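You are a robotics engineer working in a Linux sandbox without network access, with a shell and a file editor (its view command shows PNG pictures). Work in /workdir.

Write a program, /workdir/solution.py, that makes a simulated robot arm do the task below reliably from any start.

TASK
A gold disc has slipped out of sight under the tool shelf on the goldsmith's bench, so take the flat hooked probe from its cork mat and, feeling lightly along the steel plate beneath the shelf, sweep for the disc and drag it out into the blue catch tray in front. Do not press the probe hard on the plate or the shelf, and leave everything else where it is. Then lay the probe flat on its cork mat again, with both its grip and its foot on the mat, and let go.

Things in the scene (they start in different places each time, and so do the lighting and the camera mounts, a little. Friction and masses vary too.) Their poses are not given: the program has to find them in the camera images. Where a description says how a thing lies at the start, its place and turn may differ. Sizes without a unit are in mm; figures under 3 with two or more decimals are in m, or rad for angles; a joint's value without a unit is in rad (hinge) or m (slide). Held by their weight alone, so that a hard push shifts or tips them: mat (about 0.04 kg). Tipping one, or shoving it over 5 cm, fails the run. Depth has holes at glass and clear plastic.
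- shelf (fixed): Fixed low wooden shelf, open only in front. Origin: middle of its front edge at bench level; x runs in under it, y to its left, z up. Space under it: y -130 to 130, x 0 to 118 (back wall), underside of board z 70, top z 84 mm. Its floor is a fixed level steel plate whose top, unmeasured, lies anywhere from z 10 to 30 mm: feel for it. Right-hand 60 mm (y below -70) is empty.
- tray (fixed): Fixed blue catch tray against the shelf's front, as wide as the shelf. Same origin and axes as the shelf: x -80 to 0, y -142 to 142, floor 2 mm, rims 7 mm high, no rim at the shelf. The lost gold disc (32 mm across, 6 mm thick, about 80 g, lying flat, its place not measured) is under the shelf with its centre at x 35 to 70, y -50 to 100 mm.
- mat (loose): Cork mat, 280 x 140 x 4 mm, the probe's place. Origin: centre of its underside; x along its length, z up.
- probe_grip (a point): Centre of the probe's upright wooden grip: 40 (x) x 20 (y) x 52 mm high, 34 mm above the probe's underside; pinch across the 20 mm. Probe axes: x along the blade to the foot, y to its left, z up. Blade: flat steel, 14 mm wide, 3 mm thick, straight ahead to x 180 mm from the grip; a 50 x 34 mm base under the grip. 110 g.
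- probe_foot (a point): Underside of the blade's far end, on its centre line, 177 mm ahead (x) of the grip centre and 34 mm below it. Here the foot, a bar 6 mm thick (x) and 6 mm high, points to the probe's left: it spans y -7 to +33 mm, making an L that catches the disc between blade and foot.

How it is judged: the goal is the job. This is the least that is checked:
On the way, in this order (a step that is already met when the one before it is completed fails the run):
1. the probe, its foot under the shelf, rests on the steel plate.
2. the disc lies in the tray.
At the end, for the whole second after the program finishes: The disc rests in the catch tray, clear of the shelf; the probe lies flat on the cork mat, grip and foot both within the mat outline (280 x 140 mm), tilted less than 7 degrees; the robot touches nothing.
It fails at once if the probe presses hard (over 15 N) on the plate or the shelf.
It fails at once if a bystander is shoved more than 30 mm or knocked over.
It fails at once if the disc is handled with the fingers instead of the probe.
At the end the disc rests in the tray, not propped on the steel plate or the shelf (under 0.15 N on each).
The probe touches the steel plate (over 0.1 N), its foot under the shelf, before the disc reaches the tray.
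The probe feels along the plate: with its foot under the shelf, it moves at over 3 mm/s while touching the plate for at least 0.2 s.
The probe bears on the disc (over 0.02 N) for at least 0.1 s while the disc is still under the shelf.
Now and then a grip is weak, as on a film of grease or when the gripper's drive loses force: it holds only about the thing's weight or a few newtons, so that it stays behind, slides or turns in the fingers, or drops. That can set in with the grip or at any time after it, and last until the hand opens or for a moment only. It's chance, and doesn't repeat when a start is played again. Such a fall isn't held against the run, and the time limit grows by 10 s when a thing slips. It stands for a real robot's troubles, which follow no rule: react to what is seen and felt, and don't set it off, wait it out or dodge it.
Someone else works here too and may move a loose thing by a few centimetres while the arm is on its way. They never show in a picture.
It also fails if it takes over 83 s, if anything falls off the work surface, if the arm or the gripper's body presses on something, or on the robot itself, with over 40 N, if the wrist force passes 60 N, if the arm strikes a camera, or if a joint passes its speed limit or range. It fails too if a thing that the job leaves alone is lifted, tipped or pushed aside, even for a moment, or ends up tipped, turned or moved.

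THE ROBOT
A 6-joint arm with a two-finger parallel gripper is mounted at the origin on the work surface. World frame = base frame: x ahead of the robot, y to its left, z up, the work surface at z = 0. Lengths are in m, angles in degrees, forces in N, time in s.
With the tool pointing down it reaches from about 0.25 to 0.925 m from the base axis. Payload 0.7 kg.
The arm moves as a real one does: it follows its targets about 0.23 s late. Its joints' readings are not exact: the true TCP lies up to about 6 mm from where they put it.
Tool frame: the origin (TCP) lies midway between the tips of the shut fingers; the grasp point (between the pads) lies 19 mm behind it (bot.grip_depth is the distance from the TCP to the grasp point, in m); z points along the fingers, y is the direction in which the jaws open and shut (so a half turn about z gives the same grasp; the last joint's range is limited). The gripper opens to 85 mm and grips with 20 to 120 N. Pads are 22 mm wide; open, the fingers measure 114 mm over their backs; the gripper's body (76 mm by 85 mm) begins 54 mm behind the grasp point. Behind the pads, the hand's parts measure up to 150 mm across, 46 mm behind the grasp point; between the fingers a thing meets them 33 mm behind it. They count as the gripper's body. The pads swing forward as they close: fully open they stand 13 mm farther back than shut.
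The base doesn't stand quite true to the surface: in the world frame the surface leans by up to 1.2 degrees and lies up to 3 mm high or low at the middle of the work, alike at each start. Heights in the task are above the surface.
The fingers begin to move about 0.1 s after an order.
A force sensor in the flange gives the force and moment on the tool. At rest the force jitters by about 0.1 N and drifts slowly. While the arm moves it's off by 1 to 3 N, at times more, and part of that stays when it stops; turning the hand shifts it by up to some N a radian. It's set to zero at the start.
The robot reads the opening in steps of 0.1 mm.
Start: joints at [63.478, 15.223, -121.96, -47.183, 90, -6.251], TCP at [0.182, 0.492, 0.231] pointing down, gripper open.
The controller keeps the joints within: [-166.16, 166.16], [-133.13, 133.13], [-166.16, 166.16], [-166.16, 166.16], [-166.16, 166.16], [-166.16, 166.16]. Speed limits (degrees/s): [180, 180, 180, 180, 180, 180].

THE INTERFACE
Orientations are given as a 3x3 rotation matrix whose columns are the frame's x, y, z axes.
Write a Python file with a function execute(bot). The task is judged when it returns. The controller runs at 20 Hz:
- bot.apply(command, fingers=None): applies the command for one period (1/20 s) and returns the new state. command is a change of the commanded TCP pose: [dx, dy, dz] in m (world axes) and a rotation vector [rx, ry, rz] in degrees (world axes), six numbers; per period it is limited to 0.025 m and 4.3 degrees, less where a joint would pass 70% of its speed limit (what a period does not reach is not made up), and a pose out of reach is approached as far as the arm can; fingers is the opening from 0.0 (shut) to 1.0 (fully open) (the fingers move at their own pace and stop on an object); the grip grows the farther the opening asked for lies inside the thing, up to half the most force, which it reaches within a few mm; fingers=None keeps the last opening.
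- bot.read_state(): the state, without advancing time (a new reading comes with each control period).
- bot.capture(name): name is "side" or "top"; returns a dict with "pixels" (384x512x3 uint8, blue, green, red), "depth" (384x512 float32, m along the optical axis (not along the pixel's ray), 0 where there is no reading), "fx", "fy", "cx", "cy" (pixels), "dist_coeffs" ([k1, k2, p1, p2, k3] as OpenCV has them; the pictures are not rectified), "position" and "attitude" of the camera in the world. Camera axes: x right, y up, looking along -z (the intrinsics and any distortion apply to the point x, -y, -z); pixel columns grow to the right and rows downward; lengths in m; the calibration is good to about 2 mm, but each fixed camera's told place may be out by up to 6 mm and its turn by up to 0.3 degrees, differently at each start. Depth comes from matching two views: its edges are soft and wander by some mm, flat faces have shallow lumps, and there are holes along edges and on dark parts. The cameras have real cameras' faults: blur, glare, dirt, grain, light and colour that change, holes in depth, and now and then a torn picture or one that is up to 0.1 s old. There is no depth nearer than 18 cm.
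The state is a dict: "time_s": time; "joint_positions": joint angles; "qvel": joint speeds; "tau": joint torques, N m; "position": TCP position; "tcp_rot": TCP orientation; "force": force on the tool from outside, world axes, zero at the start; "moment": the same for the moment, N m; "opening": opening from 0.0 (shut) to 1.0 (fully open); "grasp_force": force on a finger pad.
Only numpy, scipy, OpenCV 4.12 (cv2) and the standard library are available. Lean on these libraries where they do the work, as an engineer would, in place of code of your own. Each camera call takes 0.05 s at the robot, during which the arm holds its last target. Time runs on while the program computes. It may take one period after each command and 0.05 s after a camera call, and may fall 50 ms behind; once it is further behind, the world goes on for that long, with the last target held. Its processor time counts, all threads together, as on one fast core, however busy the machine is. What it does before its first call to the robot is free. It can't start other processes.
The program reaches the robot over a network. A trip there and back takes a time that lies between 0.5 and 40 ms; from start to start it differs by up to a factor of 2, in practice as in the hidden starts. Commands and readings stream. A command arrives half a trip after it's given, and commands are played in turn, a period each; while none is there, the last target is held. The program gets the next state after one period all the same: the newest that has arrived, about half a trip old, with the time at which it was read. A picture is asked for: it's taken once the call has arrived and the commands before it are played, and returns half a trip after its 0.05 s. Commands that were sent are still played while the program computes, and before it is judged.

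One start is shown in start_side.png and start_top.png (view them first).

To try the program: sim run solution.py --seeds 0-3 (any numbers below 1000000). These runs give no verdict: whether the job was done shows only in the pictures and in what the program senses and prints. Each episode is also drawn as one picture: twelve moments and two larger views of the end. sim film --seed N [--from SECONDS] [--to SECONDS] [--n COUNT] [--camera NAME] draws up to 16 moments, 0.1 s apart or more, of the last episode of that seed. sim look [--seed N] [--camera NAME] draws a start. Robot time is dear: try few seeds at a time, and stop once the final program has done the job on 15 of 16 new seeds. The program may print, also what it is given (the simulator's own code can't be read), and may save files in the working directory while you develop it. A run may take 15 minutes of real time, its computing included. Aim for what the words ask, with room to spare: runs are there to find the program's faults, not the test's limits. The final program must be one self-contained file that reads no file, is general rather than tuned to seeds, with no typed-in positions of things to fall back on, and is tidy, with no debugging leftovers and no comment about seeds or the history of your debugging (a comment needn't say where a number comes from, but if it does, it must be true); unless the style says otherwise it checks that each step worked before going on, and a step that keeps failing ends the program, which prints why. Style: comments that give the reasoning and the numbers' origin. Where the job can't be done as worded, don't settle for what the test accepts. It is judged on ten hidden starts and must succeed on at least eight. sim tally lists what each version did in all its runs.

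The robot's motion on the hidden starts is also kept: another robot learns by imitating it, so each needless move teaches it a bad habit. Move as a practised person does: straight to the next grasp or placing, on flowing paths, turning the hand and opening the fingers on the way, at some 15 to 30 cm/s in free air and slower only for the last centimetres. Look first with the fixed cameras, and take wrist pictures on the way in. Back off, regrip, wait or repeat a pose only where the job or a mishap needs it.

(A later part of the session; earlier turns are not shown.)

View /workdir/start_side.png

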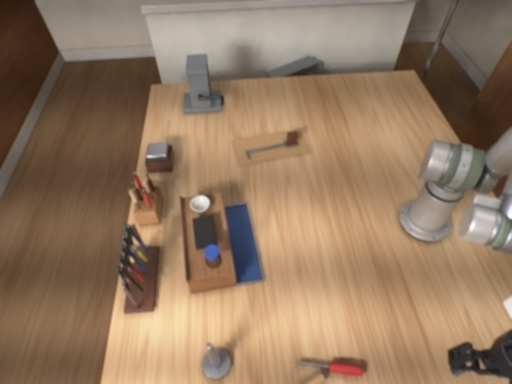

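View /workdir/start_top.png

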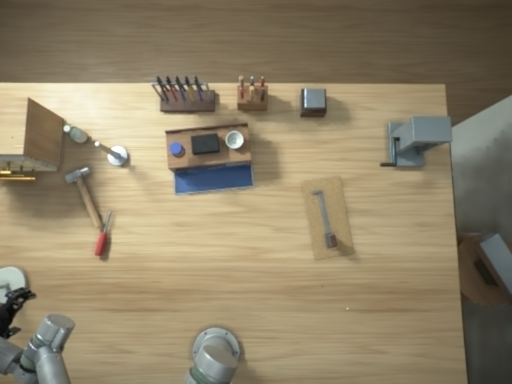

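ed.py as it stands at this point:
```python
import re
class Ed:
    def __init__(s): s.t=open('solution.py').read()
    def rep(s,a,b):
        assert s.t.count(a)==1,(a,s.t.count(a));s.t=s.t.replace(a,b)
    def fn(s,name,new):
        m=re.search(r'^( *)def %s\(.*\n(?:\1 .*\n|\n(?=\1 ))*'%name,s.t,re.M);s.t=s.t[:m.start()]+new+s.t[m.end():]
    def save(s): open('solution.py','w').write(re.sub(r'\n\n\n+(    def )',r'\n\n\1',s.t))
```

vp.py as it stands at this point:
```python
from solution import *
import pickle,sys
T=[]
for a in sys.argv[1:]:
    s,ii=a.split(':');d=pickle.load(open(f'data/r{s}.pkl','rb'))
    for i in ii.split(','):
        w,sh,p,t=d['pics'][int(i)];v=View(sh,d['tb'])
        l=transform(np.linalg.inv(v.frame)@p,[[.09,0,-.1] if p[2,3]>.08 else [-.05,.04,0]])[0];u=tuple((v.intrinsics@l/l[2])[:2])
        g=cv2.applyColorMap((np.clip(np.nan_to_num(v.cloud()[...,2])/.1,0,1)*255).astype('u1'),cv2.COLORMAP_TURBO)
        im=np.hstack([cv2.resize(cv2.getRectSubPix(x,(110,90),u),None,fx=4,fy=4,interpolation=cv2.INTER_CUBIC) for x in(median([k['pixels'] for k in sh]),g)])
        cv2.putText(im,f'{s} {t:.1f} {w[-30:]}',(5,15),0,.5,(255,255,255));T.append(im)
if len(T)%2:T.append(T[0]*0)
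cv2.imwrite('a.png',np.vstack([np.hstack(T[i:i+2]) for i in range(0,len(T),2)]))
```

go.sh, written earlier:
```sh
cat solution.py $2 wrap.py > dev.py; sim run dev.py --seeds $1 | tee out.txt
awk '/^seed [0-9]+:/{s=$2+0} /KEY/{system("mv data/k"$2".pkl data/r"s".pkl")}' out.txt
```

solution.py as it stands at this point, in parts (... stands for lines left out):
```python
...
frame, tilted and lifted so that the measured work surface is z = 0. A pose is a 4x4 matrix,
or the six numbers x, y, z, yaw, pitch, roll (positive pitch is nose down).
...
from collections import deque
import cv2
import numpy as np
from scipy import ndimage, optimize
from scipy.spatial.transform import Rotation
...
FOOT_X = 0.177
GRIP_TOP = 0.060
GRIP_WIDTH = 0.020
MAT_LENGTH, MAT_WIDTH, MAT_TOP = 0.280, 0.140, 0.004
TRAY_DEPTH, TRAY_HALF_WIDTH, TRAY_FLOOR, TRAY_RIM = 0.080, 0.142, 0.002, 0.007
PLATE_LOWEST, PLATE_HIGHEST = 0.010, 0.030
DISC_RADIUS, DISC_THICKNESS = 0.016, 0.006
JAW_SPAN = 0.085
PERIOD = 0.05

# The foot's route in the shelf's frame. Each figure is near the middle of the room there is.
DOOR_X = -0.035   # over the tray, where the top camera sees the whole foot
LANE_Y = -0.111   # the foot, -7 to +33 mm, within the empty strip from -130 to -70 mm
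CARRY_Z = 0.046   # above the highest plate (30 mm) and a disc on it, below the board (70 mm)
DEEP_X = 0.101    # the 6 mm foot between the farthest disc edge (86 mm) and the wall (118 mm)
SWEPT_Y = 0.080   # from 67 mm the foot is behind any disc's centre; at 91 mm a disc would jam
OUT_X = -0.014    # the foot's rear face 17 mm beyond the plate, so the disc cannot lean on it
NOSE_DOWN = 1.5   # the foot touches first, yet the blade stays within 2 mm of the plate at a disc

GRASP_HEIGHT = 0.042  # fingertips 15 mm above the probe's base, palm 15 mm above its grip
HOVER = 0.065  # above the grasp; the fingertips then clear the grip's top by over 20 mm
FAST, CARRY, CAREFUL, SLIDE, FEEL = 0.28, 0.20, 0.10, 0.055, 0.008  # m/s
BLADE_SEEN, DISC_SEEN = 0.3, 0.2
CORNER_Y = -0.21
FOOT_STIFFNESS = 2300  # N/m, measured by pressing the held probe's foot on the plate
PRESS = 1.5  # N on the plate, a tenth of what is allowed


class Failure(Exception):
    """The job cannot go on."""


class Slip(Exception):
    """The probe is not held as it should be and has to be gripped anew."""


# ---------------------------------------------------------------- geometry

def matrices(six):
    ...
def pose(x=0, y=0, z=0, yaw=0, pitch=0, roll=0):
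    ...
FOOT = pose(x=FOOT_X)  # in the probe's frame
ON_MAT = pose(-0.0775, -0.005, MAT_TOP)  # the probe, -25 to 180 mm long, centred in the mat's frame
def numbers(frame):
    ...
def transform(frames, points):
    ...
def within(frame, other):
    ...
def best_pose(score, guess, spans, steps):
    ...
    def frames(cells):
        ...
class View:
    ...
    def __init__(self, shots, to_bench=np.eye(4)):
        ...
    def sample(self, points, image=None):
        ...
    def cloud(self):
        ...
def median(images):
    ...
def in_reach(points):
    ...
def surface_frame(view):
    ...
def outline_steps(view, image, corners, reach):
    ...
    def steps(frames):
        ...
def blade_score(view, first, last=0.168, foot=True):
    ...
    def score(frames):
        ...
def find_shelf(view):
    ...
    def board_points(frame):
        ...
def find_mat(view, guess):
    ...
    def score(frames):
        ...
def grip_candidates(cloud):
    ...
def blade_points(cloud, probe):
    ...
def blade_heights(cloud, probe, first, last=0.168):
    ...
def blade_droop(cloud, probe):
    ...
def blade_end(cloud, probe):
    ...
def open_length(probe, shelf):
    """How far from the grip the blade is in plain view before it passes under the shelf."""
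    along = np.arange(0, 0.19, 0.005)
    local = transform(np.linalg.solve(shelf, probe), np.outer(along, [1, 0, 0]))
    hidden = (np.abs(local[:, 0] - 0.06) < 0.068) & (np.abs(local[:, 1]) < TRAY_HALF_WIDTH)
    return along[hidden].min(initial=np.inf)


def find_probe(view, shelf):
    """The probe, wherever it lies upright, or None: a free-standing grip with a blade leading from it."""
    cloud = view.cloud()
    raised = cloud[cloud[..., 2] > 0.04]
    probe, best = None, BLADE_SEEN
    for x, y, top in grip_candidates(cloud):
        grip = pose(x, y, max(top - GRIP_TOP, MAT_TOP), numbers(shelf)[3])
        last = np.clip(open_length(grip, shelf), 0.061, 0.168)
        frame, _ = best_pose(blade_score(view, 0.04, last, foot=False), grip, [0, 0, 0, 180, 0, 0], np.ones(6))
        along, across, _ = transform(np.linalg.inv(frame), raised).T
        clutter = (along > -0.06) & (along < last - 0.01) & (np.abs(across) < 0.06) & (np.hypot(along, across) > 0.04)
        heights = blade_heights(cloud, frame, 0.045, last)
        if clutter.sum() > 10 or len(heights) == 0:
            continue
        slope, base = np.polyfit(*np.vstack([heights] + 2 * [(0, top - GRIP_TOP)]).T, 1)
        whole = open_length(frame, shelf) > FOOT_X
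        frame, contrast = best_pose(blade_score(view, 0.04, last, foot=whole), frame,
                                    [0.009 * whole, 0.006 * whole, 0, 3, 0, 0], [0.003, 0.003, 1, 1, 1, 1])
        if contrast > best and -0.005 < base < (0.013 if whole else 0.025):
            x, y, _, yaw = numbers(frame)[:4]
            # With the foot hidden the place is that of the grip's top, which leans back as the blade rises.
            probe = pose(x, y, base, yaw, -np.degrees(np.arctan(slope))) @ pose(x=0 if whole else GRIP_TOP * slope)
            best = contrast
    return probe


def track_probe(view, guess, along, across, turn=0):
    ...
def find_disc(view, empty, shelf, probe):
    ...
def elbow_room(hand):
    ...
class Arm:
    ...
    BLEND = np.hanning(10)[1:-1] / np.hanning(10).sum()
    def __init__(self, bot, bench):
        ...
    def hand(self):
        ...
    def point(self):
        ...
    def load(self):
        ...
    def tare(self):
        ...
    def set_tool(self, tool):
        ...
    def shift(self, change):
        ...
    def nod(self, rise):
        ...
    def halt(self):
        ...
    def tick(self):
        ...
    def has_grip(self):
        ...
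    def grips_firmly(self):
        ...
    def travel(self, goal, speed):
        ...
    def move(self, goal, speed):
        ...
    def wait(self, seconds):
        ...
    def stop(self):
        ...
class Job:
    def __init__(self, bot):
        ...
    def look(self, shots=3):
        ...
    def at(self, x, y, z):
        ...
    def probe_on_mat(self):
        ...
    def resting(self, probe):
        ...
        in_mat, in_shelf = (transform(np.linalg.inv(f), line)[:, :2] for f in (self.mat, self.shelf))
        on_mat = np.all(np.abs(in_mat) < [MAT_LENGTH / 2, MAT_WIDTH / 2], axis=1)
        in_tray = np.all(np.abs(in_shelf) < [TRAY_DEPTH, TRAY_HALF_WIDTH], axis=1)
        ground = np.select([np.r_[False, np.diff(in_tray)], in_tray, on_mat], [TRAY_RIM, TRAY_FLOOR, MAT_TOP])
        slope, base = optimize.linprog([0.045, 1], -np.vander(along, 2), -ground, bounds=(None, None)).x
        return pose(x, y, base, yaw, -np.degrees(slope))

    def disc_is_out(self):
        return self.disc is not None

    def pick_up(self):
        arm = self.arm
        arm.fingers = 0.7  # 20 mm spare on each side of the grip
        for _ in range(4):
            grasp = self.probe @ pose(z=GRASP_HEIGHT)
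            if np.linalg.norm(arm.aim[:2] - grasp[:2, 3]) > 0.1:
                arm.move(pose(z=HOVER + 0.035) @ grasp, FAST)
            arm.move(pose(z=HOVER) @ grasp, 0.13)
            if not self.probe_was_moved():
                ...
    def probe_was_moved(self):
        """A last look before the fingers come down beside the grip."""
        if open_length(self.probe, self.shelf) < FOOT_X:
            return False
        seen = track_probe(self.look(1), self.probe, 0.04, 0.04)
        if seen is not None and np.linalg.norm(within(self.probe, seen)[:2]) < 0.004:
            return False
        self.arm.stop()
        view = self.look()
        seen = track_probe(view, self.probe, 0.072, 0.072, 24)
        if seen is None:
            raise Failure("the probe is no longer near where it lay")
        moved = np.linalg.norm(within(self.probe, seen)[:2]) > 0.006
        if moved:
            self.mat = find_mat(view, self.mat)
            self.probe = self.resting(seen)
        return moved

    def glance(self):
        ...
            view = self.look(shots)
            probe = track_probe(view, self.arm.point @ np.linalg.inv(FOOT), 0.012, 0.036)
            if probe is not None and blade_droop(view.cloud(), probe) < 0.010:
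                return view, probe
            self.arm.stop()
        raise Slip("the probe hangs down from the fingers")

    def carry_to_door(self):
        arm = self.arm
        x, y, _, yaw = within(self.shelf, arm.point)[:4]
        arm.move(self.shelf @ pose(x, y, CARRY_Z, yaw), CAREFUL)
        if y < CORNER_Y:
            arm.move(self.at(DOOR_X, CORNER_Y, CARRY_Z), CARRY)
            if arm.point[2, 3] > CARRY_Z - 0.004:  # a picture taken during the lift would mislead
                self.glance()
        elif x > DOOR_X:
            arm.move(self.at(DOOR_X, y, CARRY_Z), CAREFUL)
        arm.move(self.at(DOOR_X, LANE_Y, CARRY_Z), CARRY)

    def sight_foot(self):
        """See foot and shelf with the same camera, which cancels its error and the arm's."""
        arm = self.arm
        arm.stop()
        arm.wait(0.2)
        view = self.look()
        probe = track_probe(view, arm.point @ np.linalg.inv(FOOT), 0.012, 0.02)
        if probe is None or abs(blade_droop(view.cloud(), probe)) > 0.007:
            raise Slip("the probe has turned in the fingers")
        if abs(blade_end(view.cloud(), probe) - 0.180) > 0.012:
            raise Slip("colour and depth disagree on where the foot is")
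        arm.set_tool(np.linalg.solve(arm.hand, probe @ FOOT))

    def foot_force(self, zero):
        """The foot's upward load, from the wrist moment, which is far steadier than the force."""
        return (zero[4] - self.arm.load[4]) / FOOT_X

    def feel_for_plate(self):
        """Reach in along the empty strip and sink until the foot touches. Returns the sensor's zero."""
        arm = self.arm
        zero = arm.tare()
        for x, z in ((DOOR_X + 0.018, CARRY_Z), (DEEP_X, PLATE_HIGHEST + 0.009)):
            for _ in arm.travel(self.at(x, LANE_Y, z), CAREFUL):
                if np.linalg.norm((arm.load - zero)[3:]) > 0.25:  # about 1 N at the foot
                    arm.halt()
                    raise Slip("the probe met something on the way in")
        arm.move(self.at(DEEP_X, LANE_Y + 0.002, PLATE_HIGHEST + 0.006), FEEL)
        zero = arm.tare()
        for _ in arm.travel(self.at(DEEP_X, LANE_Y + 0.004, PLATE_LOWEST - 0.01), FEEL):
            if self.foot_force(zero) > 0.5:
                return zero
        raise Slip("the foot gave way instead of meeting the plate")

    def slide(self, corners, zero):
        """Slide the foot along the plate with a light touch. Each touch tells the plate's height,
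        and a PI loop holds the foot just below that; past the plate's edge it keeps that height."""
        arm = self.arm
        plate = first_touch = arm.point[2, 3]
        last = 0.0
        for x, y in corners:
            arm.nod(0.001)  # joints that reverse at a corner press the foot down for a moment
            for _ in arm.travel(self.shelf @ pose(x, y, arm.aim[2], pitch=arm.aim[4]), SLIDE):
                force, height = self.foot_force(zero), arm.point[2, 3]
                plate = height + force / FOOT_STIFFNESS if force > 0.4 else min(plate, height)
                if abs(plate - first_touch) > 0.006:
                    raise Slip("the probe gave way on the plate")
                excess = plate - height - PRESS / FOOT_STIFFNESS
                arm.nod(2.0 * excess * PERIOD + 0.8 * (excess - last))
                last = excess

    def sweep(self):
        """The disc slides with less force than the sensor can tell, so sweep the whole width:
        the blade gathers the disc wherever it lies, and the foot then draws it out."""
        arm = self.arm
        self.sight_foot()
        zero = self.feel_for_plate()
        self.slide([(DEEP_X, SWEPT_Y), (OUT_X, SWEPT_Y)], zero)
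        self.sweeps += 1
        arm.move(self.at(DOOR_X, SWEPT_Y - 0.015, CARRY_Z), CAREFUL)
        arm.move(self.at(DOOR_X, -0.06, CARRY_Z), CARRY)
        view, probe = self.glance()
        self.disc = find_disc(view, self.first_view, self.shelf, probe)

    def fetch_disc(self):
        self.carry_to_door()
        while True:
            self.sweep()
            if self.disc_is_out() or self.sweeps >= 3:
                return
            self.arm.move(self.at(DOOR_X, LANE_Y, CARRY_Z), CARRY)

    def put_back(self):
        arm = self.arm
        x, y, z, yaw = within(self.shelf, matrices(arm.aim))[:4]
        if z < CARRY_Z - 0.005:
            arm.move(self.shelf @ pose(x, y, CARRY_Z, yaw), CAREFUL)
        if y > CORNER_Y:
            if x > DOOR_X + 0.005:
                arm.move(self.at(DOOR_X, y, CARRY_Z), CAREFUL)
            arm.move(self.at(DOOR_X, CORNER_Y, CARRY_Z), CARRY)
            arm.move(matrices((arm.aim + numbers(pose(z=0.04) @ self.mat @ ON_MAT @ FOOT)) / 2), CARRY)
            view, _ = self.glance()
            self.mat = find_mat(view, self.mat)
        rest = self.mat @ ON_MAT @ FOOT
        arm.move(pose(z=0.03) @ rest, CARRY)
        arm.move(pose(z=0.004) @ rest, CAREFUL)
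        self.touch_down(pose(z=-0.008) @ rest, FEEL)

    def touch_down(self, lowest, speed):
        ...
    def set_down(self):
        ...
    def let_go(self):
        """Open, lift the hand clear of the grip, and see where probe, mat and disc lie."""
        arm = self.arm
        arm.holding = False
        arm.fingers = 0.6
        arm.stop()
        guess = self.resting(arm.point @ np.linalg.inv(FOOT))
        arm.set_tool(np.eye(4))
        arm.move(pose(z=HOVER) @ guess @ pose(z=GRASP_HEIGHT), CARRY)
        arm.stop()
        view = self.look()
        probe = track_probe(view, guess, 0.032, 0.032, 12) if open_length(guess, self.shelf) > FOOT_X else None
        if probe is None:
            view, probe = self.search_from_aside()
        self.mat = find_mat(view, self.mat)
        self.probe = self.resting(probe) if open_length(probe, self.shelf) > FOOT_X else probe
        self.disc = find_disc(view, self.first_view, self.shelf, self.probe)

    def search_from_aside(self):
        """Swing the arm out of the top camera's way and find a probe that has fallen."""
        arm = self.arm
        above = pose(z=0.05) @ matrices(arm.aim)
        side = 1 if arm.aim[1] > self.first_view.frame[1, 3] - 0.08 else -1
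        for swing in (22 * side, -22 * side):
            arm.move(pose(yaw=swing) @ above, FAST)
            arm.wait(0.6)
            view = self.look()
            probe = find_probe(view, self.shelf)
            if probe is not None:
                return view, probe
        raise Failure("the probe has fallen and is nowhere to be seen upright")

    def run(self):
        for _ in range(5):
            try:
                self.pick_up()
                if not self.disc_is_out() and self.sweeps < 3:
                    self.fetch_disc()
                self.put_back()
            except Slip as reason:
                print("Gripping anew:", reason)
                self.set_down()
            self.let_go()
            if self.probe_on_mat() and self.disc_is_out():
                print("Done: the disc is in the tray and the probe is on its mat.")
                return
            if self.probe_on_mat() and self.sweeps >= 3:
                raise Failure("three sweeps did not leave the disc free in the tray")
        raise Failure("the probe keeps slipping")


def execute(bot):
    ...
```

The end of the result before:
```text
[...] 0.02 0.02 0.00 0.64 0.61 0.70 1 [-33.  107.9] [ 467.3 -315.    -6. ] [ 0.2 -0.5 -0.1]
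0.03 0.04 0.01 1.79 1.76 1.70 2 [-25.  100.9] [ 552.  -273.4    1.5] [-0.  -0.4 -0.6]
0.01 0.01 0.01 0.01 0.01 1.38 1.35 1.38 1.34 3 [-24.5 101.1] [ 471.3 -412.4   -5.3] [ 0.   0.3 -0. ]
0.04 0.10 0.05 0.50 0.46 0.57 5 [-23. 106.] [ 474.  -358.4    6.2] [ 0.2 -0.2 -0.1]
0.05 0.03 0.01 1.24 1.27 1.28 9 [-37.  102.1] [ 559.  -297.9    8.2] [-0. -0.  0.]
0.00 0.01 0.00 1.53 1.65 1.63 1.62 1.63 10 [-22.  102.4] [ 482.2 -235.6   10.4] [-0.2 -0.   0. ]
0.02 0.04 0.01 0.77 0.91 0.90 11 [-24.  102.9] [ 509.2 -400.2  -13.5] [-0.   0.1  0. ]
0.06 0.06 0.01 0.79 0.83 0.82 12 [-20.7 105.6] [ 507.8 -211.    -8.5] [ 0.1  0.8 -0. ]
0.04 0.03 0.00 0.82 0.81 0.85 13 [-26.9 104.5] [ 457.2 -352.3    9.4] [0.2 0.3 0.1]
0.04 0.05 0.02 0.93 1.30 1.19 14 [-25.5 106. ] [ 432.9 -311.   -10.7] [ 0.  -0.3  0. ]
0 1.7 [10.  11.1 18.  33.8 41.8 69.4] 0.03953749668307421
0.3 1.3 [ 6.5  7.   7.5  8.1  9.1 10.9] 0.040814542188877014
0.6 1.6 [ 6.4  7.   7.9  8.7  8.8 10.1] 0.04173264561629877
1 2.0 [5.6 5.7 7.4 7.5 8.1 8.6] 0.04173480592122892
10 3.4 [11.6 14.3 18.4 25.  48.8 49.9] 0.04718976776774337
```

```bash
cd /workdir; python3 - <<'E'
from ed import Ed
e=Ed()
e.rep("MW * rise","0.6 * rise")
e.rep("BLADE_SEEN, DISC_SEEN = 0.3, 0.2\nCORNER_Y = -0.21\n","")
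e.rep("DOOR_X = -0.035","CORNER_Y = -0.21  # where the foot rounds the shelf's right front corner, 35 mm clear of it\nDOOR_X = -0.035")
e.rep("a tenth of what is allowed\n","""a tenth of what is allowed
LAST_SWEEP_START = 60  # s; a sweep and the way back take about 18 s of the 83 s allowed

# Least contrasts, between those measured with the thing in the picture and without it.
BLADE_SEEN = 0.3
DISC_SEEN = 0.22
""")
e.rep("SLIDE, FEEL = 0.28, 0.20, 0.10, 0.055, 0.008","SWEEP, DRAG, FEEL = 0.28, 0.20, 0.10, 0.055, 0.075, 0.008")
e.rep("def slide(self, corners, zero)","def slide(self, legs, zero)");e.rep("for x, y in corners:\n            arm.nod","for x, y, speed in legs:\n            arm.nod");e.rep("arm.aim[4]), SLIDE)","arm.aim[4]), speed)")
e.fn('disc_is_out','''    def disc_is_out(self):
        """A disc whose centre is within its radius of the plate still leans on the plate."""
        return self.disc is not None and self.disc[0] < -DISC_RADIUS

    def should_sweep(self):
        return not self.disc_is_out() and self.sweeps < 3 and self.arm.state["time_s"] < LAST_SWEEP_START
''')
e.rep("        arm.set_tool(np.linalg.solve(arm.hand, probe @ FOOT))\n","        arm.set_tool(np.linalg.solve(arm.hand, probe @ FOOT))\n        self.disc = find_disc(view, self.first_view, self.shelf, probe)\n")
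e.fn('sweep','''    def sweep(self):
        """The disc slides with less force than the foot's own friction, so sweep the whole width:
        the blade gathers the disc wherever it lies, and the foot then draws it out."""
        arm = self.arm
        more = 0.004 if self.sweeps else 0  # after a miss, use some of the room kept from the walls
        zero = self.feel_for_plate(DEEP_X + more)
        self.slide([(DEEP_X + more, SWEPT_Y + more, SWEEP), (OUT_X, SWEPT_Y + more, DRAG)], zero)
        self.sweeps += 1
        arm.move(self.at(DOOR_X, SWEPT_Y - 0.015, CARRY_Z), CAREFUL)
        arm.move(self.at(DOOR_X, LANE_Y + 0.03, CARRY_Z), CARRY)
        view, probe = self.glance()
        self.disc = find_disc(view, self.first_view, self.shelf, probe)
''')
e.rep("def feel_for_plate(self)","def feel_for_plate(self, depth)");e.rep("(DEEP_X, PLATE_HIGHEST","(depth, PLATE_HIGHEST");e.t=e.t.replace("self.at(DEEP_X, LANE_Y","self.at(depth, LANE_Y")
e.fn('fetch_disc','''    def fetch_disc(self):
        while self.should_sweep():
            self.carry_to_door()
            self.sight_foot()
            if self.should_sweep():
                self.sweep()
''')
e.fn('carry_to_door','''    def lift_clear(self):
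        """Bring the probe to carrying height and out from under the shelf. Returns the foot's y there."""
        arm = self.arm
        x, y, z, yaw, pitch, _ = within(self.shelf, matrices(arm.aim))
        if z < CARRY_Z - 0.005 or pitch < 0:
            arm.move(self.shelf @ pose(x, y, CARRY_Z, yaw), CAREFUL)
        if x > DOOR_X + 0.01 and y > CORNER_Y:
            arm.move(self.shelf @ pose(DOOR_X, y, CARRY_Z, yaw), CAREFUL)
        return y

    def carry_to_door(self):
        arm = self.arm
        if self.lift_clear() < CORNER_Y:
            arm.move(self.at(DOOR_X, CORNER_Y, CARRY_Z), CARRY)
            if arm.point[2, 3] > CARRY_Z - 0.004:  # a picture taken during the lift would mislead
                self.glance()
        arm.move(self.at(DOOR_X, LANE_Y, CARRY_Z), CARRY)
''')
e.fn('put_back','''    def put_back(self):
        """Carry the probe to the middle of the mat, which is found again on the way, and set it down."""
        arm = self.arm
        if self.lift_clear() > CORNER_Y:
            arm.move(self.at(DOOR_X, CORNER_Y, CARRY_Z), CARRY)
            arm.move(matrices((arm.aim + numbers(pose(z=0.04) @ self.mat @ ON_MAT @ FOOT)) / 2), CARRY)
            view, _ = self.glance()
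            self.mat = find_mat(view, self.mat)
        rest = self.mat @ ON_MAT @ FOOT
        arm.move(pose(z=0.03) @ rest, CARRY)
        arm.move(pose(z=0.005) @ rest, CAREFUL)
        self.touch_down(pose(z=-0.008) @ rest, FEEL)
''')
e.rep("""                if not self.disc_is_out() and self.sweeps < 3:
                    self.fetch_disc()""","                self.fetch_disc()")
e.rep("""self.probe_on_mat() and self.sweeps >= 3:
                raise Failure("three sweeps did not leave the disc free in the tray")""","""self.probe_on_mat() and not self.should_sweep():
                raise Failure("the disc is not free in the tray, and sweeps or time have run out")""")
e.save()
E
cat > ex_drop.py <<'E'

# (phase, ticks into it, kind) chosen by the shelf's place
CASES=__CASES__
_S={}
_apply_tick=Arm.tick
def EXTRA(a,log,j):
    k=min(CASES,key=lambda c:abs(c[0]-j.shelf[0,3]*1e3)+abs(c[1]-j.shelf[1,3]*1e3));ph,n,kind=CASES[k]
    if not _S and sum(ph in l[0] for l in log)==n:
        _S['on']=len(log);print('INJECT',ph,n,kind,'%.1f'%a.state['time_s']);real=a.bot
        class P:
            def apply(s,c,f):
                if f>0:_S['off']=1
                if 'off' not in _S:
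                    if kind=='drop' and len(log)<_S['on']+8:f=.33
                    if kind in('weak','grease'):f=.238
                r=real.apply(c,f)
                if kind=='grease' and 'off' not in _S:r=dict(r,grasp_force=60)
                return r
        a.bot=P()
        if kind=='grease':a.grips_firmly=a.has_grip
E
sed "s/__CASES__/{(651,28):('slide',50,'drop'),(606,67):('carry_to_door',28,'drop'),(648,-21):('slide',40,'grease'),(524,111):('put_back',1,'weak')}/" ex_drop.py > ex.py; bash go.sh 9-12 ex.py
```

```text
seed 9: ran (37.6 s, 0.32 s of it while the program computed): {'wrist_N': 7.86, 'joint_speed': 0.26}
    0.4 probe [ 485.6 -307.9    3.4    7.8   -0.1    0. ]
    0.4 mat [ 559.3 -298.2    8.1] 0.89
    shelf [651.6  27.5   0.   -6.4   0.    0. ]
    3.8 pick_up/probe_was_moved track [-0.4 -0.5 -0. ] 0.46
    6.5 carry_to_door/glance track [ 4.3 -6.3  0. ] 0.50 droop 2.9
    7.7 sight_foot track [ 0.9  3.3 -0. ] 0.64 droop 1.3 end 186.4
    7.7 disc None
    11.6 plate 24.2
    INJECT slide 50 drop 14.1
    14.2 slide max 4.4 mean 2.3 touch 0.98 j3 -152.4
    Gripping anew: the fingers lost their hold
    18.8 let_go track [-22.1  -4.8  -5. ] 0.59
    18.9 mat [ 560.3 -295.     8.4] 0.95
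    18.9 disc None
    19.1 pick_up/probe_was_moved track [-0.6  0.2 -0. ] 0.61
    22.4 sight_foot track [ 1.2  4.3 -0. ] 0.63 droop 0.8 end 187.8
    22.4 disc None
    26.2 plate 24.2
    31.2 slide max 4.7 mean 2.1 touch 0.99 j3 -152.4
    32.3 sweep/glance track [-0.8 10.   0. ] 0.62 droop 0.0
    32.3 disc [-23.3 100.7]
    33.3 put_back/glance track [-2.2  9.8 -0. ] 0.42 droop 2.3
    33.4 mat [ 560.3 -295.     8.8] 0.64
    36.2 let_go track [ 0.1 -4.4  0. ] 0.50
    36.2 mat [ 559.8 -292.2    5.6] 0.61
    36.2 disc [-23.3 100.8]
    Done: the disc is in the tray and the probe is on its mat.
seed 10: ran (22.45 s, 0.23 s of it while the program computed): {'wrist_N': 9.91, 'joint_speed': 0.33}
    0.4 probe [ 400.4 -237.3    4.    15.5   -0.1    0. ]
    0.4 mat [ 482.7 -235.9   10.5] 1.06
    shelf [605.7  67.    0.   -4.8   0.    0. ]
    3.5 pick_up/probe_was_moved track [-0.5  0.7  0. ] 0.59
    5.9 carry_to_door/glance track [ 0.7 -4.1  0. ] 0.61 droop 2.9
    7.1 sight_foot track [-1.6 -1.1 -0. ] 0.54 droop 0.3 end 182.6
    7.1 disc None
    11.3 plate 22.1
    16.2 slide max 4.3 mean 1.9 touch 1.00 j3 -157.2
    17.4 sweep/glance track [ 2.1 11.4 -0. ] 0.55 droop -0.5
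    17.4 disc [-19.  102.1]
    18.3 put_back/glance track [-1.7 12.9 -0. ] 0.47 droop 0.7
    18.3 mat [ 483.1 -235.8   11.2] 0.81
    21.0 let_go track [ 0.1  7.5 -1.8] 0.58
    21.1 mat [ 484.  -233.     9.3] 0.69
    21.1 disc [-19.5 102.9]
    Done: the disc is in the tray and the probe is on its mat.
seed 11: ran (48.2 s, 0.37 s of it while the program computed): {'wrist_N': 7.33, 'joint_speed': 0.28}
    0.4 probe [ 432.6 -369.7    6.   -11.8    0.1    0. ]
    0.4 mat [ 509.3 -400.4  -13.5] 1.37
    shelf [648.  -20.5   0.   -2.5   0.    0. ]
    3.9 pick_up/probe_was_moved track [1.  0.2 0. ] 0.47
    6.9 carry_to_door/glance track [ 3.1 -9.6  0. ] 0.43 droop 4.5
    8.1 sight_foot track [ 4.  -1.3 -0. ] 0.54 droop 4.3 end 181.7
    8.1 disc None
    13.7 plate 9.8
    INJECT slide 40 grease 15.7
    17.7 slide max 3.6 mean 1.6 touch 0.60 j3 -156.4
    Gripping anew: the probe gave way on the plate
    21.0 let_go track [34.2 -3.7  1.7] 0.47
    21.0 mat [ 509.2 -400.3  -13.6] 1.35
    21.0 disc None
    Gripping anew: the fingers lost their hold
    25.8 probe [530.2  65.6   4.6  -2.   -3.6   0. ]
    25.9 mat [ 509.1 -400.6  -13.7] 1.36
    25.9 disc None
    31.3 sight_foot track [ 1.6 -0.7  0. ] 0.54 droop 5.4 end 184.3
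    31.3 disc None
    36.5 plate 12.7
    41.5 slide max 4.8 mean 1.8 touch 0.78 j3 -156.4
    42.7 sweep/glance track [0.9 9.1 0. ] 0.50 droop 3.2
    42.7 disc [-23.5 112.9]
    43.9 put_back/glance track [4.1 8.8 0. ] 0.38 droop 2.2
    44.0 mat [ 507.  -399.5  -13.6] 0.76
    46.8 let_go track [ 1.3  2.5 -1.1] 0.44
    46.9 mat [ 510.5 -400.8  -13.6] 0.91
    46.9 disc [-24.3 112.9]
    Done: the disc is in the tray and the probe is on its mat.
seed 12: ran (32.66 s, 0.38 s of it while the program computed): {'wrist_N': 13.22, 'joint_speed': 0.31}
    0.4 probe [ 432.7 -182.5    3.7   -6.9   -1.5    0. ]
    0.4 mat [ 508.3 -211.5   -8.1] 1.15
    shelf [524.4 111.8   0.   -4.3   0.    0. ]
    3.3 pick_up/probe_was_moved track [-1.4 -0.2 -0. ] 0.57
    6.2 carry_to_door/glance track [12.8 -4.7  0. ] 0.54 droop 2.0
    7.4 sight_foot track [ 5.2 -1.2  0. ] 0.72 droop -0.6 end 177.0
    7.4 disc None
    11.5 plate 22.7
    16.4 slide max 4.9 mean 2.1 touch 0.84 j3 -164.2
    17.6 sweep/glance track [ 2.3 10.4 -0. ] 0.68 droop 1.6
    17.6 disc [-20. 106.]
    INJECT put_back 1 weak 17.6
    Gripping anew: the fingers lost their hold
    20.9 let_go track None 0.12
    22.1 probe None
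    23.8 probe [305.4  56.6   1.3   6.4  -2.6  -0. ]
    23.9 mat [ 507.3 -211.7   -8.8] 1.21
    23.9 disc [-20. 106.]
    24.8 pick_up/probe_was_moved track [-0.2 -1.  -0. ] 0.55
    28.1 put_back/glance track [-5.   7.2 -0. ] 0.63 droop -0.1
    28.2 mat [ 508.5 -210.8   -8.2] 0.78
    31.2 let_go track [ 0.1 -5.8  2.7] 0.52
    31.3 mat [ 506.6 -211.9   -8.4] 0.70
    31.3 disc [-20.  106.1]
    Done: the disc is in the tray and the probe is on its mat.
4 run
```

```bash
cd /workdir; cat > fall.py <<'E'
import numpy as np
V=[.03,.055,.075,.11,.14,.17,.2,.25];Hs=np.arange(.010,.0301,.002);MU=[.3,.5,.8]
v,mu,h=[a.ravel() for a in np.meshgrid(V,MU,Hs,indexing='ij')]
m=.08;I=m*(.016**2/4+.006**2/12);k=2e4;c=25;dt=4e-5
p=.002+1j*(h+.003);u=-v+0j;a=0*v;w=0*v;fx=0*v+.021
C=np.array([1+1j,1-1j,-1+1j,-1-1j]);cor=lambda x,y:(C.real*x+1j*C.imag*y)[:,None]
def box(q,x,y):
    dx,dy=x-abs(q.real),y-abs(q.imag);return np.maximum(np.minimum(dx,dy),0),np.where(dx<dy,np.sign(q.real),1j*np.sign(q.imag))
def con(q,d,n,vo,mu):
    r=q-p;vr=(u+1j*w*r-vo)/np.where(n==0,1,n);N=np.maximum(k*d-c*vr.real,0)*(d>0);f=n*(N-1j*np.clip(60*vr.imag,-mu*N,mu*N));return np.array([f.sum(0),(r.conj()*f).imag.sum(0)])
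for i in range(int(1.1/dt)):
    e=np.exp(1j*a);q=p+e*cor(.016,.003);vf=-v*(fx>-.014);fx=fx+vf*dt;fc=fx+1j*(h+.0031+(fx<=-.014)*.05)
    T=con(q,np.maximum(.002-q.imag,0),1j+0*q,0,mu)+con(q,*box(q-(.1+1j*(h-.1)),.1,.1),0,mu*.7)+con(q,*box(q-fc,.003,.003),vf,mu*.7)
    o=np.vstack([fc+cor(.003,.003),1j*h]);d,n=box((o-p)/e,.016,.003);T+=con(o,d,-n*e,np.vstack([vf]*4+[0*v]),mu*.7)
    u=u+(T[0]/m-9.81j)*dt;w=w+T[1].real/I*dt;p=p+u*dt;a=a+w*dt
for i in range(0,len(v),len(Hs)):print(v[i],mu[i],' '.join('%4.0f%s'%(p[j].real*1e3,'*' if abs(np.sin(a[j]))>.1 else ' ') for j in range(i,i+len(Hs))))
E
python3 fall.py; python3 vp.py 12:4,5,6 11:3
```

View /workdir/a.png

```text
0.03 0.3  -27   -27   -27   -27   -27   -27   -27   -27   -27   -27   -27 
0.03 0.5  -27   -27   -27   -27   -27   -27   -27   -27   -27   -27   -27 
0.03 0.8  -27   -27   -27   -27   -27   -27   -27   -27   -27   -27   -27 
0.055 0.3  -31   -31   -31   -31   -32   -32   -32   -32   -32   -33   -33 
0.055 0.5  -31   -31   -32   -32   -32   -32   -33   -33   -33   -33   -33 
0.055 0.8  -31   -31   -32   -32   -32   -32   -33   -33   -33   -33   -33 
0.075 0.3  -31   -31   -32   -32   -32   -33   -33   -33   -33   -34   -34 
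0.075 0.5  -32   -32   -32   -33   -33   -33   -33   -34   -34   -34   -34 
0.075 0.8  -32   -32   -32   -33   -33   -33   -34   -34   -34   -34   -35 
0.11 0.3  -19   -19   -20   -19   -18   -17   -17   -17   -17   -19   -21 
0.11 0.5  -33   -33   -34   -34   -35   -35   -35   -36   -36   -36   -37 
0.11 0.8  -33   -34   -34   -35   -35   -35   -36   -36   -36   -37   -37 
0.14 0.3  -21   -20   -21   -22   -19   -18   -18   -17   -19   -18   -17 
0.14 0.5  -35   -35   -36   -37   -37   -38   -38   -39   -39   -39   -40 
0.14 0.8  -34   -35   -36   -36   -37   -37   -38   -38   -39   -39   -39 
0.17 0.3  -22   -23   -23   -22   -20   -20   -20   -18   -18   -18   -17 
0.17 0.5  -36   -37   -38   -38   -39   -40   -40   -41   -41   -42   -42 
0.17 0.8  -35   -36   -37   -38   -38   -39   -39   -40   -41   -41   -42 
0.2 0.3  -23   -24   -24   -22   -23   -19   -20   -21   -21   -21   -21 
0.2 0.5  -38   -38   -40   -41   -37   -37   -37   -37   -37   -37   -36 
0.2 0.8  -38   -39   -40   -41   -41   -42   -43   -44   -44   -45   -45 
0.25 0.3  -28   -28   -27   -22   -23   -24   -24   -25   -26   -26   -27 
0.25 0.5  -41   -42   -42   -42   -43   -43   -37   -40   -43   -36   -16 
0.25 0.8  -40   -40   -41   -41   -40   -38   -32   -26   -20   -17   -53
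```

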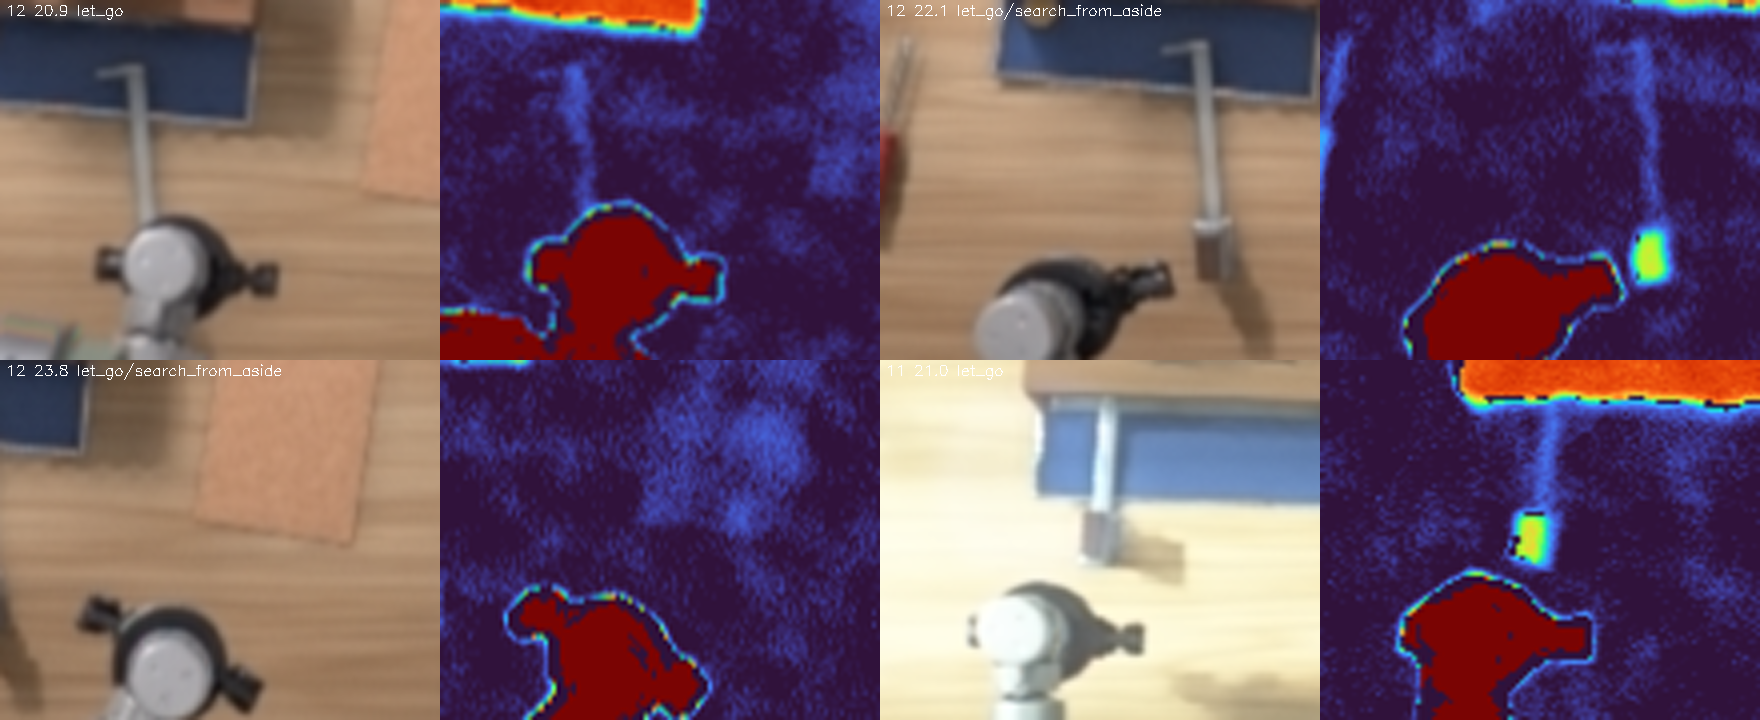

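```bash
cd /workdir; python3 - <<'E'
from ed import Ed
e=Ed()
e.rep("SWEEP, DRAG, FEEL = 0.28, 0.20, 0.10, 0.055, 0.075, 0.008","SLIDE, FEEL = 0.28, 0.20, 0.10, 0.055, 0.008")
e.rep("def slide(self, legs, zero)","def slide(self, corners, zero)");e.rep("for x, y, speed in legs:","for x, y in corners:");e.rep("arm.aim[4]), speed)","arm.aim[4]), SLIDE)")
e.rep(", SWEEP), (OUT_X, SWEPT_Y + more, DRAG)]","), (OUT_X, SWEPT_Y + more)]")
e.rep("def find_probe(view, shelf):","def find_probe(view, shelf, near=None):")
e.rep('''with a blade leading from it."""
    cloud = view.cloud()
''','''with a blade leading from it.
    With `near`, only the ground round that pose is searched, and the arm above it is ignored."""
    cloud = view.cloud()
    if near is not None:
        cloud[(np.linalg.norm(cloud - near[:3, 3], axis=-1) > 0.22) | (cloud[..., 2] > 0.11)] = np.nan
''')
e.rep('''        probe = track_probe(view, guess, 0.032, 0.032, 12) if open_length(guess, self.shelf) > FOOT_X else None
        if probe is None:
            view, probe = self.search_from_aside()
''','''        probe = find_probe(view, self.shelf, guess)
        if probe is None:  # the hand hides the grip, so go by blade and foot
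            probe = track_probe(view, guess, 0.1, 0.04, 16)
            if probe is None or open_length(probe, self.shelf) < np.inf:
                view, probe = self.search_from_aside(guess)
''')
e.rep("def search_from_aside(self):","def search_from_aside(self, guess):");e.rep("            probe = find_probe(view, self.shelf)\n","            probe = find_probe(view, self.shelf, guess)\n");e.rep("(22 * side, -22 * side)","(25 * side, -25 * side)")
e.t=e.t.replace("self.shelf) > FOOT_X","self.shelf) == np.inf").replace("shelf) > FOOT_X","shelf) == np.inf").replace("self.shelf) < FOOT_X","self.shelf) < np.inf")
e.rep('''before it passes under the shelf."""''','''before it passes under the shelf (inf: it does not)."""''')
e.save()
E
python3 - <<'E'
from solution import *
import pickle,glob
np.set_printoptions(precision=1,suppress=True,linewidth=200);M=np.array([1e3,1e3,1e3,1,1,1])
for f in sorted(glob.glob('data/r*.pkl')):
    d=pickle.load(open(f,'rb'))
    for w,sh,p,t in d['pics']:
        if 'let_go' in w:
            v=View(sh,d['tb']);x,y,_,a=numbers(p)[:4];g=pose(x,y,.004,a);r=find_probe(v,d['shelf'],g);k=track_probe(v,g,.1,.04,16)
            print(f,w,None if r is None else within(g,r)*M,None if k is None else (within(g,k)*M,open_length(k,d['shelf'])))
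E
sed "s/__CASES__/{(651,28):('slide',30,'weak'),(606,67):('carry_to_door',18,'drop'),(542,58):('lift_clear',1,'grease'),(515,180):('slide',100,'grease')}/" ex_drop.py > ex.py
cat >> ex.py <<'E'
_run=Job.run
def _r(self):
    self.probe=self.probe@pose(.02,-.03*np.sign(self.shelf[0,3]-.57),yaw=8);_run(self)
Job.run=_r
E
bash go.sh 0,1,9,10 ex.py | grep -v ' mat '
```

```text
data/r0.pkl let_go None (array([-1.5,  7.9,  0. , -3.5,  0. ,  0. ]), np.float64(inf))
data/r1.pkl let_go None (array([-0.2,  2.9,  0. ,  0.2,  0. ,  0. ]), np.float64(inf))
data/r10.pkl let_go None (array([-0.4,  7.8,  0. , -2.2,  0. ,  0. ]), np.float64(inf))
data/r11.pkl let_go [92.   0.9  1.7 -0.5 -3.7  0. ] (array([44.6,  2.5,  0. , -0.8,  0. ,  0. ]), np.float64(0.165))
data/r11.pkl let_go None (array([ 8.7,  5.1,  0. , -1.7,  0. ,  0. ]), np.float64(0.165))
data/r11.pkl let_go/search_from_aside None None
data/r11.pkl let_go None (array([ 1.4,  2.4,  0. , -0.9,  0. ,  0. ]), np.float64(inf))
data/r12.pkl let_go None None
data/r12.pkl let_go/search_from_aside [  4.8 -65.2  -2.7 -12.5  -2.3   0. ] None
data/r12.pkl let_go/search_from_aside [-50.8 154.5  -2.7  32.4  -2.6   0. ] None
data/r12.pkl let_go None (array([-0.2, -5.9,  0. ,  2.9,  0. ,  0. ]), np.float64(inf))
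data/r13.pkl let_go None (array([-1.8,  3. ,  0. , -0.5,  0. ,  0. ]), np.float64(inf))
data/r14.pkl let_go None (array([ 0.8, -2.3,  0. , -0. ,  0. ,  0. ]), np.float64(inf))
data/r2.pkl let_go None (array([-3.1,  8.6,  0. , -4.3,  0. ,  0. ]), np.float64(inf))
data/r3.pkl let_go None (array([ 3.2,  0. ,  0. , -1.9,  0. ,  0. ]), np.float64(inf))
data/r3.pkl let_go None (array([-3. ,  6.8,  0. , -3.2,  0. ,  0. ]), np.float64(inf))
data/r5.pkl let_go None (array([-2.2,  3.9,  0. , -0.1,  0. ,  0. ]), np.float64(inf))
data/r9.pkl let_go None (array([-20.6,  -5.3,   0. ,  -4.7,   0. ,   0. ]), np.float64(inf))
data/r9.pkl let_go None (array([ 1.1, -1.1,  0. , -0.6,  0. ,  0. ]), np.float64(inf))
seed 0: ran (16.65 s, 0.33 s of it while the program computed): {'wrist_N': 6.43, 'joint_speed': 0.3}
    0.4 probe [ 381.8 -382.7    4.8   -0.8   -0.3   -0. ]
    shelf [542.3  57.9   0.   -6.7   0.    0. ]
    3.9 _r/pick_up/probe_was_moved track [-22.1 -42.4  -0. ] 0.36
    4.5 _r/pick_up/probe_was_moved track [-23.4 -26.8  -8. ] 0.59
    4.8 _r/pick_up/probe_was_moved track [-0.2 -0.3 -0. ] 0.59
    INJECT lift_clear 1 grease 6.4
    8.1 _r/carry_to_door/glance track None 0.08
    8.6 _r/carry_to_door/glance track None 0.08
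    Gripping anew: the probe hangs down from the fingers
    12.2 probe None
    12.2 _r/let_go track None 0.21
    13.5 probe None
    15.3 probe None
    Stopped: the probe has fallen and is nowhere to be seen upright
seed 1: ran (48.53 s, 0.43 s of it while the program computed): {'wrist_N': 11.71, 'joint_speed': 0.45}
    0.4 probe [ 391.9 -321.2    4.4   -3.6   -1.     0. ]
    shelf [515.5 179.6   0.    5.9   0.    0. ]
    3.7 _r/pick_up/probe_was_moved track [-19.7 -42.4  -0. ] 0.35
    4.3 _r/pick_up/probe_was_moved track [-24.2 -27.3  -7.9] 0.50
    4.7 _r/pick_up/probe_was_moved track [ 1.8  0.7 -0. ] 0.51
    Gripping anew: the fingers lost their hold
    8.1 probe None
    8.2 _r/let_go track [-0.7  4.6 -1.7] 0.55
    8.2 disc None
    8.3 _r/pick_up/probe_was_moved track [0.  0.1 0. ] 0.55
    11.9 _r/carry_to_door/glance track [ 8.9 -9.1  0. ] 0.51 droop -3.5
    13.1 _r/sight_foot track [ 5.   0.9 -0. ] 0.61 droop 1.6 end 178.3
    13.1 disc None
    16.8 plate 25.1
    INJECT slide 100 grease 21.8
    22.4 slide max 4.7 mean 1.8 touch 0.86 j3 -164.2
    23.5 _r/sweep/glance track None 0.09
    24.0 _r/sweep/glance track None 0.08
    Gripping anew: the probe hangs down from the fingers
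    27.5 probe [364.2 247.2   6.2   8.1  -9.1   0. ]
    27.6 disc None
    32.6 _r/sight_foot track [-1.7  1.  -0. ] 0.62 droop 5.7 end 177.8
    32.6 disc None
    35.9 plate 28.9
    41.6 slide max 4.6 mean 1.7 touch 0.89 j3 -164.2
    42.8 _r/sweep/glance track [ 0.7 10.3 -0. ] 0.54 droop 7.3
    42.8 disc [-33.6 113.9]
    44.2 _r/put_back/glance track [-4.1  9.3  0. ] 0.49 droop 2.6
    47.1 probe None
    47.2 _r/let_go track [-3.   1.  -0.8] 0.53
    47.2 disc [-33.6 114. ]
    Done: the disc is in the tray and the probe is on its mat.
seed 9: ran (49.37 s, 0.57 s of it while the program computed): {'wrist_N': 26.62, 'joint_speed': 0.25}
    0.4 probe [ 485.6 -307.9    3.4    7.8   -0.1    0. ]
    shelf [651.6  27.5   0.   -6.4   0.    0. ]
    4.0 _r/pick_up/probe_was_moved track [-12.3  16.6   0. ] 0.37
    4.6 _r/pick_up/probe_was_moved track [-16.4  36.3  -9.7] 0.50
    5.0 _r/pick_up/probe_was_moved track [ 0.8 -0.3 -0. ] 0.51
    7.7 _r/carry_to_door/glance track [ 7.  -5.3 -0. ] 0.53 droop 0.4
    8.9 _r/sight_foot track [2.2 4.7 0. ] 0.64 droop 1.0 end 189.3
    8.9 disc None
    12.7 plate 24.5
    INJECT slide 30 weak 14.2
    14.3 slide max 4.3 mean 2.9 touch 0.97 j3 -151.3
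    Gripping anew: the fingers lost their hold
    19.0 probe [556.8  20.3   7.1  -4.5 -11.2   0. ]
    19.0 disc None
    Gripping anew: the fingers lost their hold
    26.4 probe None
    26.4 _r/let_go track [ 1.   5.  -0.5] 0.65
    26.4 disc None
    26.5 _r/pick_up/probe_was_moved track [-1.1  0.1 -0. ] 0.65
    Gripping anew: the fingers lost their hold
    30.2 probe None
    30.2 _r/let_go track [0.1 4.9 0. ] 0.65
    30.2 disc None
    30.3 _r/pick_up/probe_was_moved track [-0.1 -0.  -0. ] 0.66
    33.5 _r/sight_foot track [ 1.6  3.5 -0. ] 0.65 droop -0.5 end 188.7
    33.5 disc None
    37.4 plate 23.9
    43.0 slide max 4.5 mean 2.2 touch 0.99 j3 -151.3
    44.1 _r/sweep/glance track [-0.7  9.9 -0. ] 0.59 droop 1.5
    44.1 disc [-36.5 100.1]
    45.1 _r/put_back/glance track [-3.1  9.4 -0. ] 0.43 droop 1.3
    48.0 probe None
    48.0 _r/let_go track [-1.6  2.3 -3.6] 0.49
    48.0 disc [-36.3 100.8]
    Done: the disc is in the tray and the probe is on its mat.
seed 10: ran (37.94 s, 0.49 s of it while the program computed): {'wrist_N': 12.04, 'joint_speed': 0.34}
    0.4 probe [ 400.4 -237.3    4.    15.5   -0.1    0. ]
    shelf [605.7  67.    0.   -4.8   0.    0. ]
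    3.6 _r/pick_up/probe_was_moved track [-12.8  15.2  -0. ] 0.50
    4.2 _r/pick_up/probe_was_moved track [-15.8  34.   -8.5] 0.58
    4.6 _r/pick_up/probe_was_moved track [-0.  0.  0.] 0.58
    7.0 _r/carry_to_door/glance track [-0.3 -4.4 -0. ] 0.63 droop 3.9
    INJECT carry_to_door 18 drop 7.1
    Gripping anew: the fingers lost their hold
    10.4 probe None
    10.5 _r/let_go track None 0.30
    11.9 probe [ 381.2 -146.8   -0.3   -7.    -2.3    0. ]
    11.9 disc None
    13.1 _r/pick_up/probe_was_moved track [-0.9  0.1 -0. ] 0.54
    16.4 _r/sight_foot track [-8.3 -1.1  0. ] 0.53 droop 16.8
    Gripping anew: the probe has turned in the fingers
    19.4 probe None
    19.4 _r/let_go track [-1.1  3.   0.1] 0.61
    19.4 disc None
    19.5 _r/pick_up/probe_was_moved track [0. 0. 0.] 0.61
    22.2 _r/sight_foot track [ 1.6 -0.1  0. ] 0.54 droop -0.4 end 184.1
    22.2 disc None
    26.3 plate 22.5
    31.8 slide max 4.2 mean 1.8 touch 1.00 j3 -156.2
    33.0 _r/sweep/glance track [-0.7 10.9  0. ] 0.55 droop 0.8
    33.0 disc [-20.4 101.5]
    33.9 _r/put_back/glance track [-2.  10.7 -0. ] 0.49 droop 2.9
    36.5 probe None
    36.6 _r/let_go track [-0.5  3.8 -0.3] 0.56
    36.6 disc [-21.  101.9]
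    Done: the disc is in the tray and the probe is on its mat.
4 run
```

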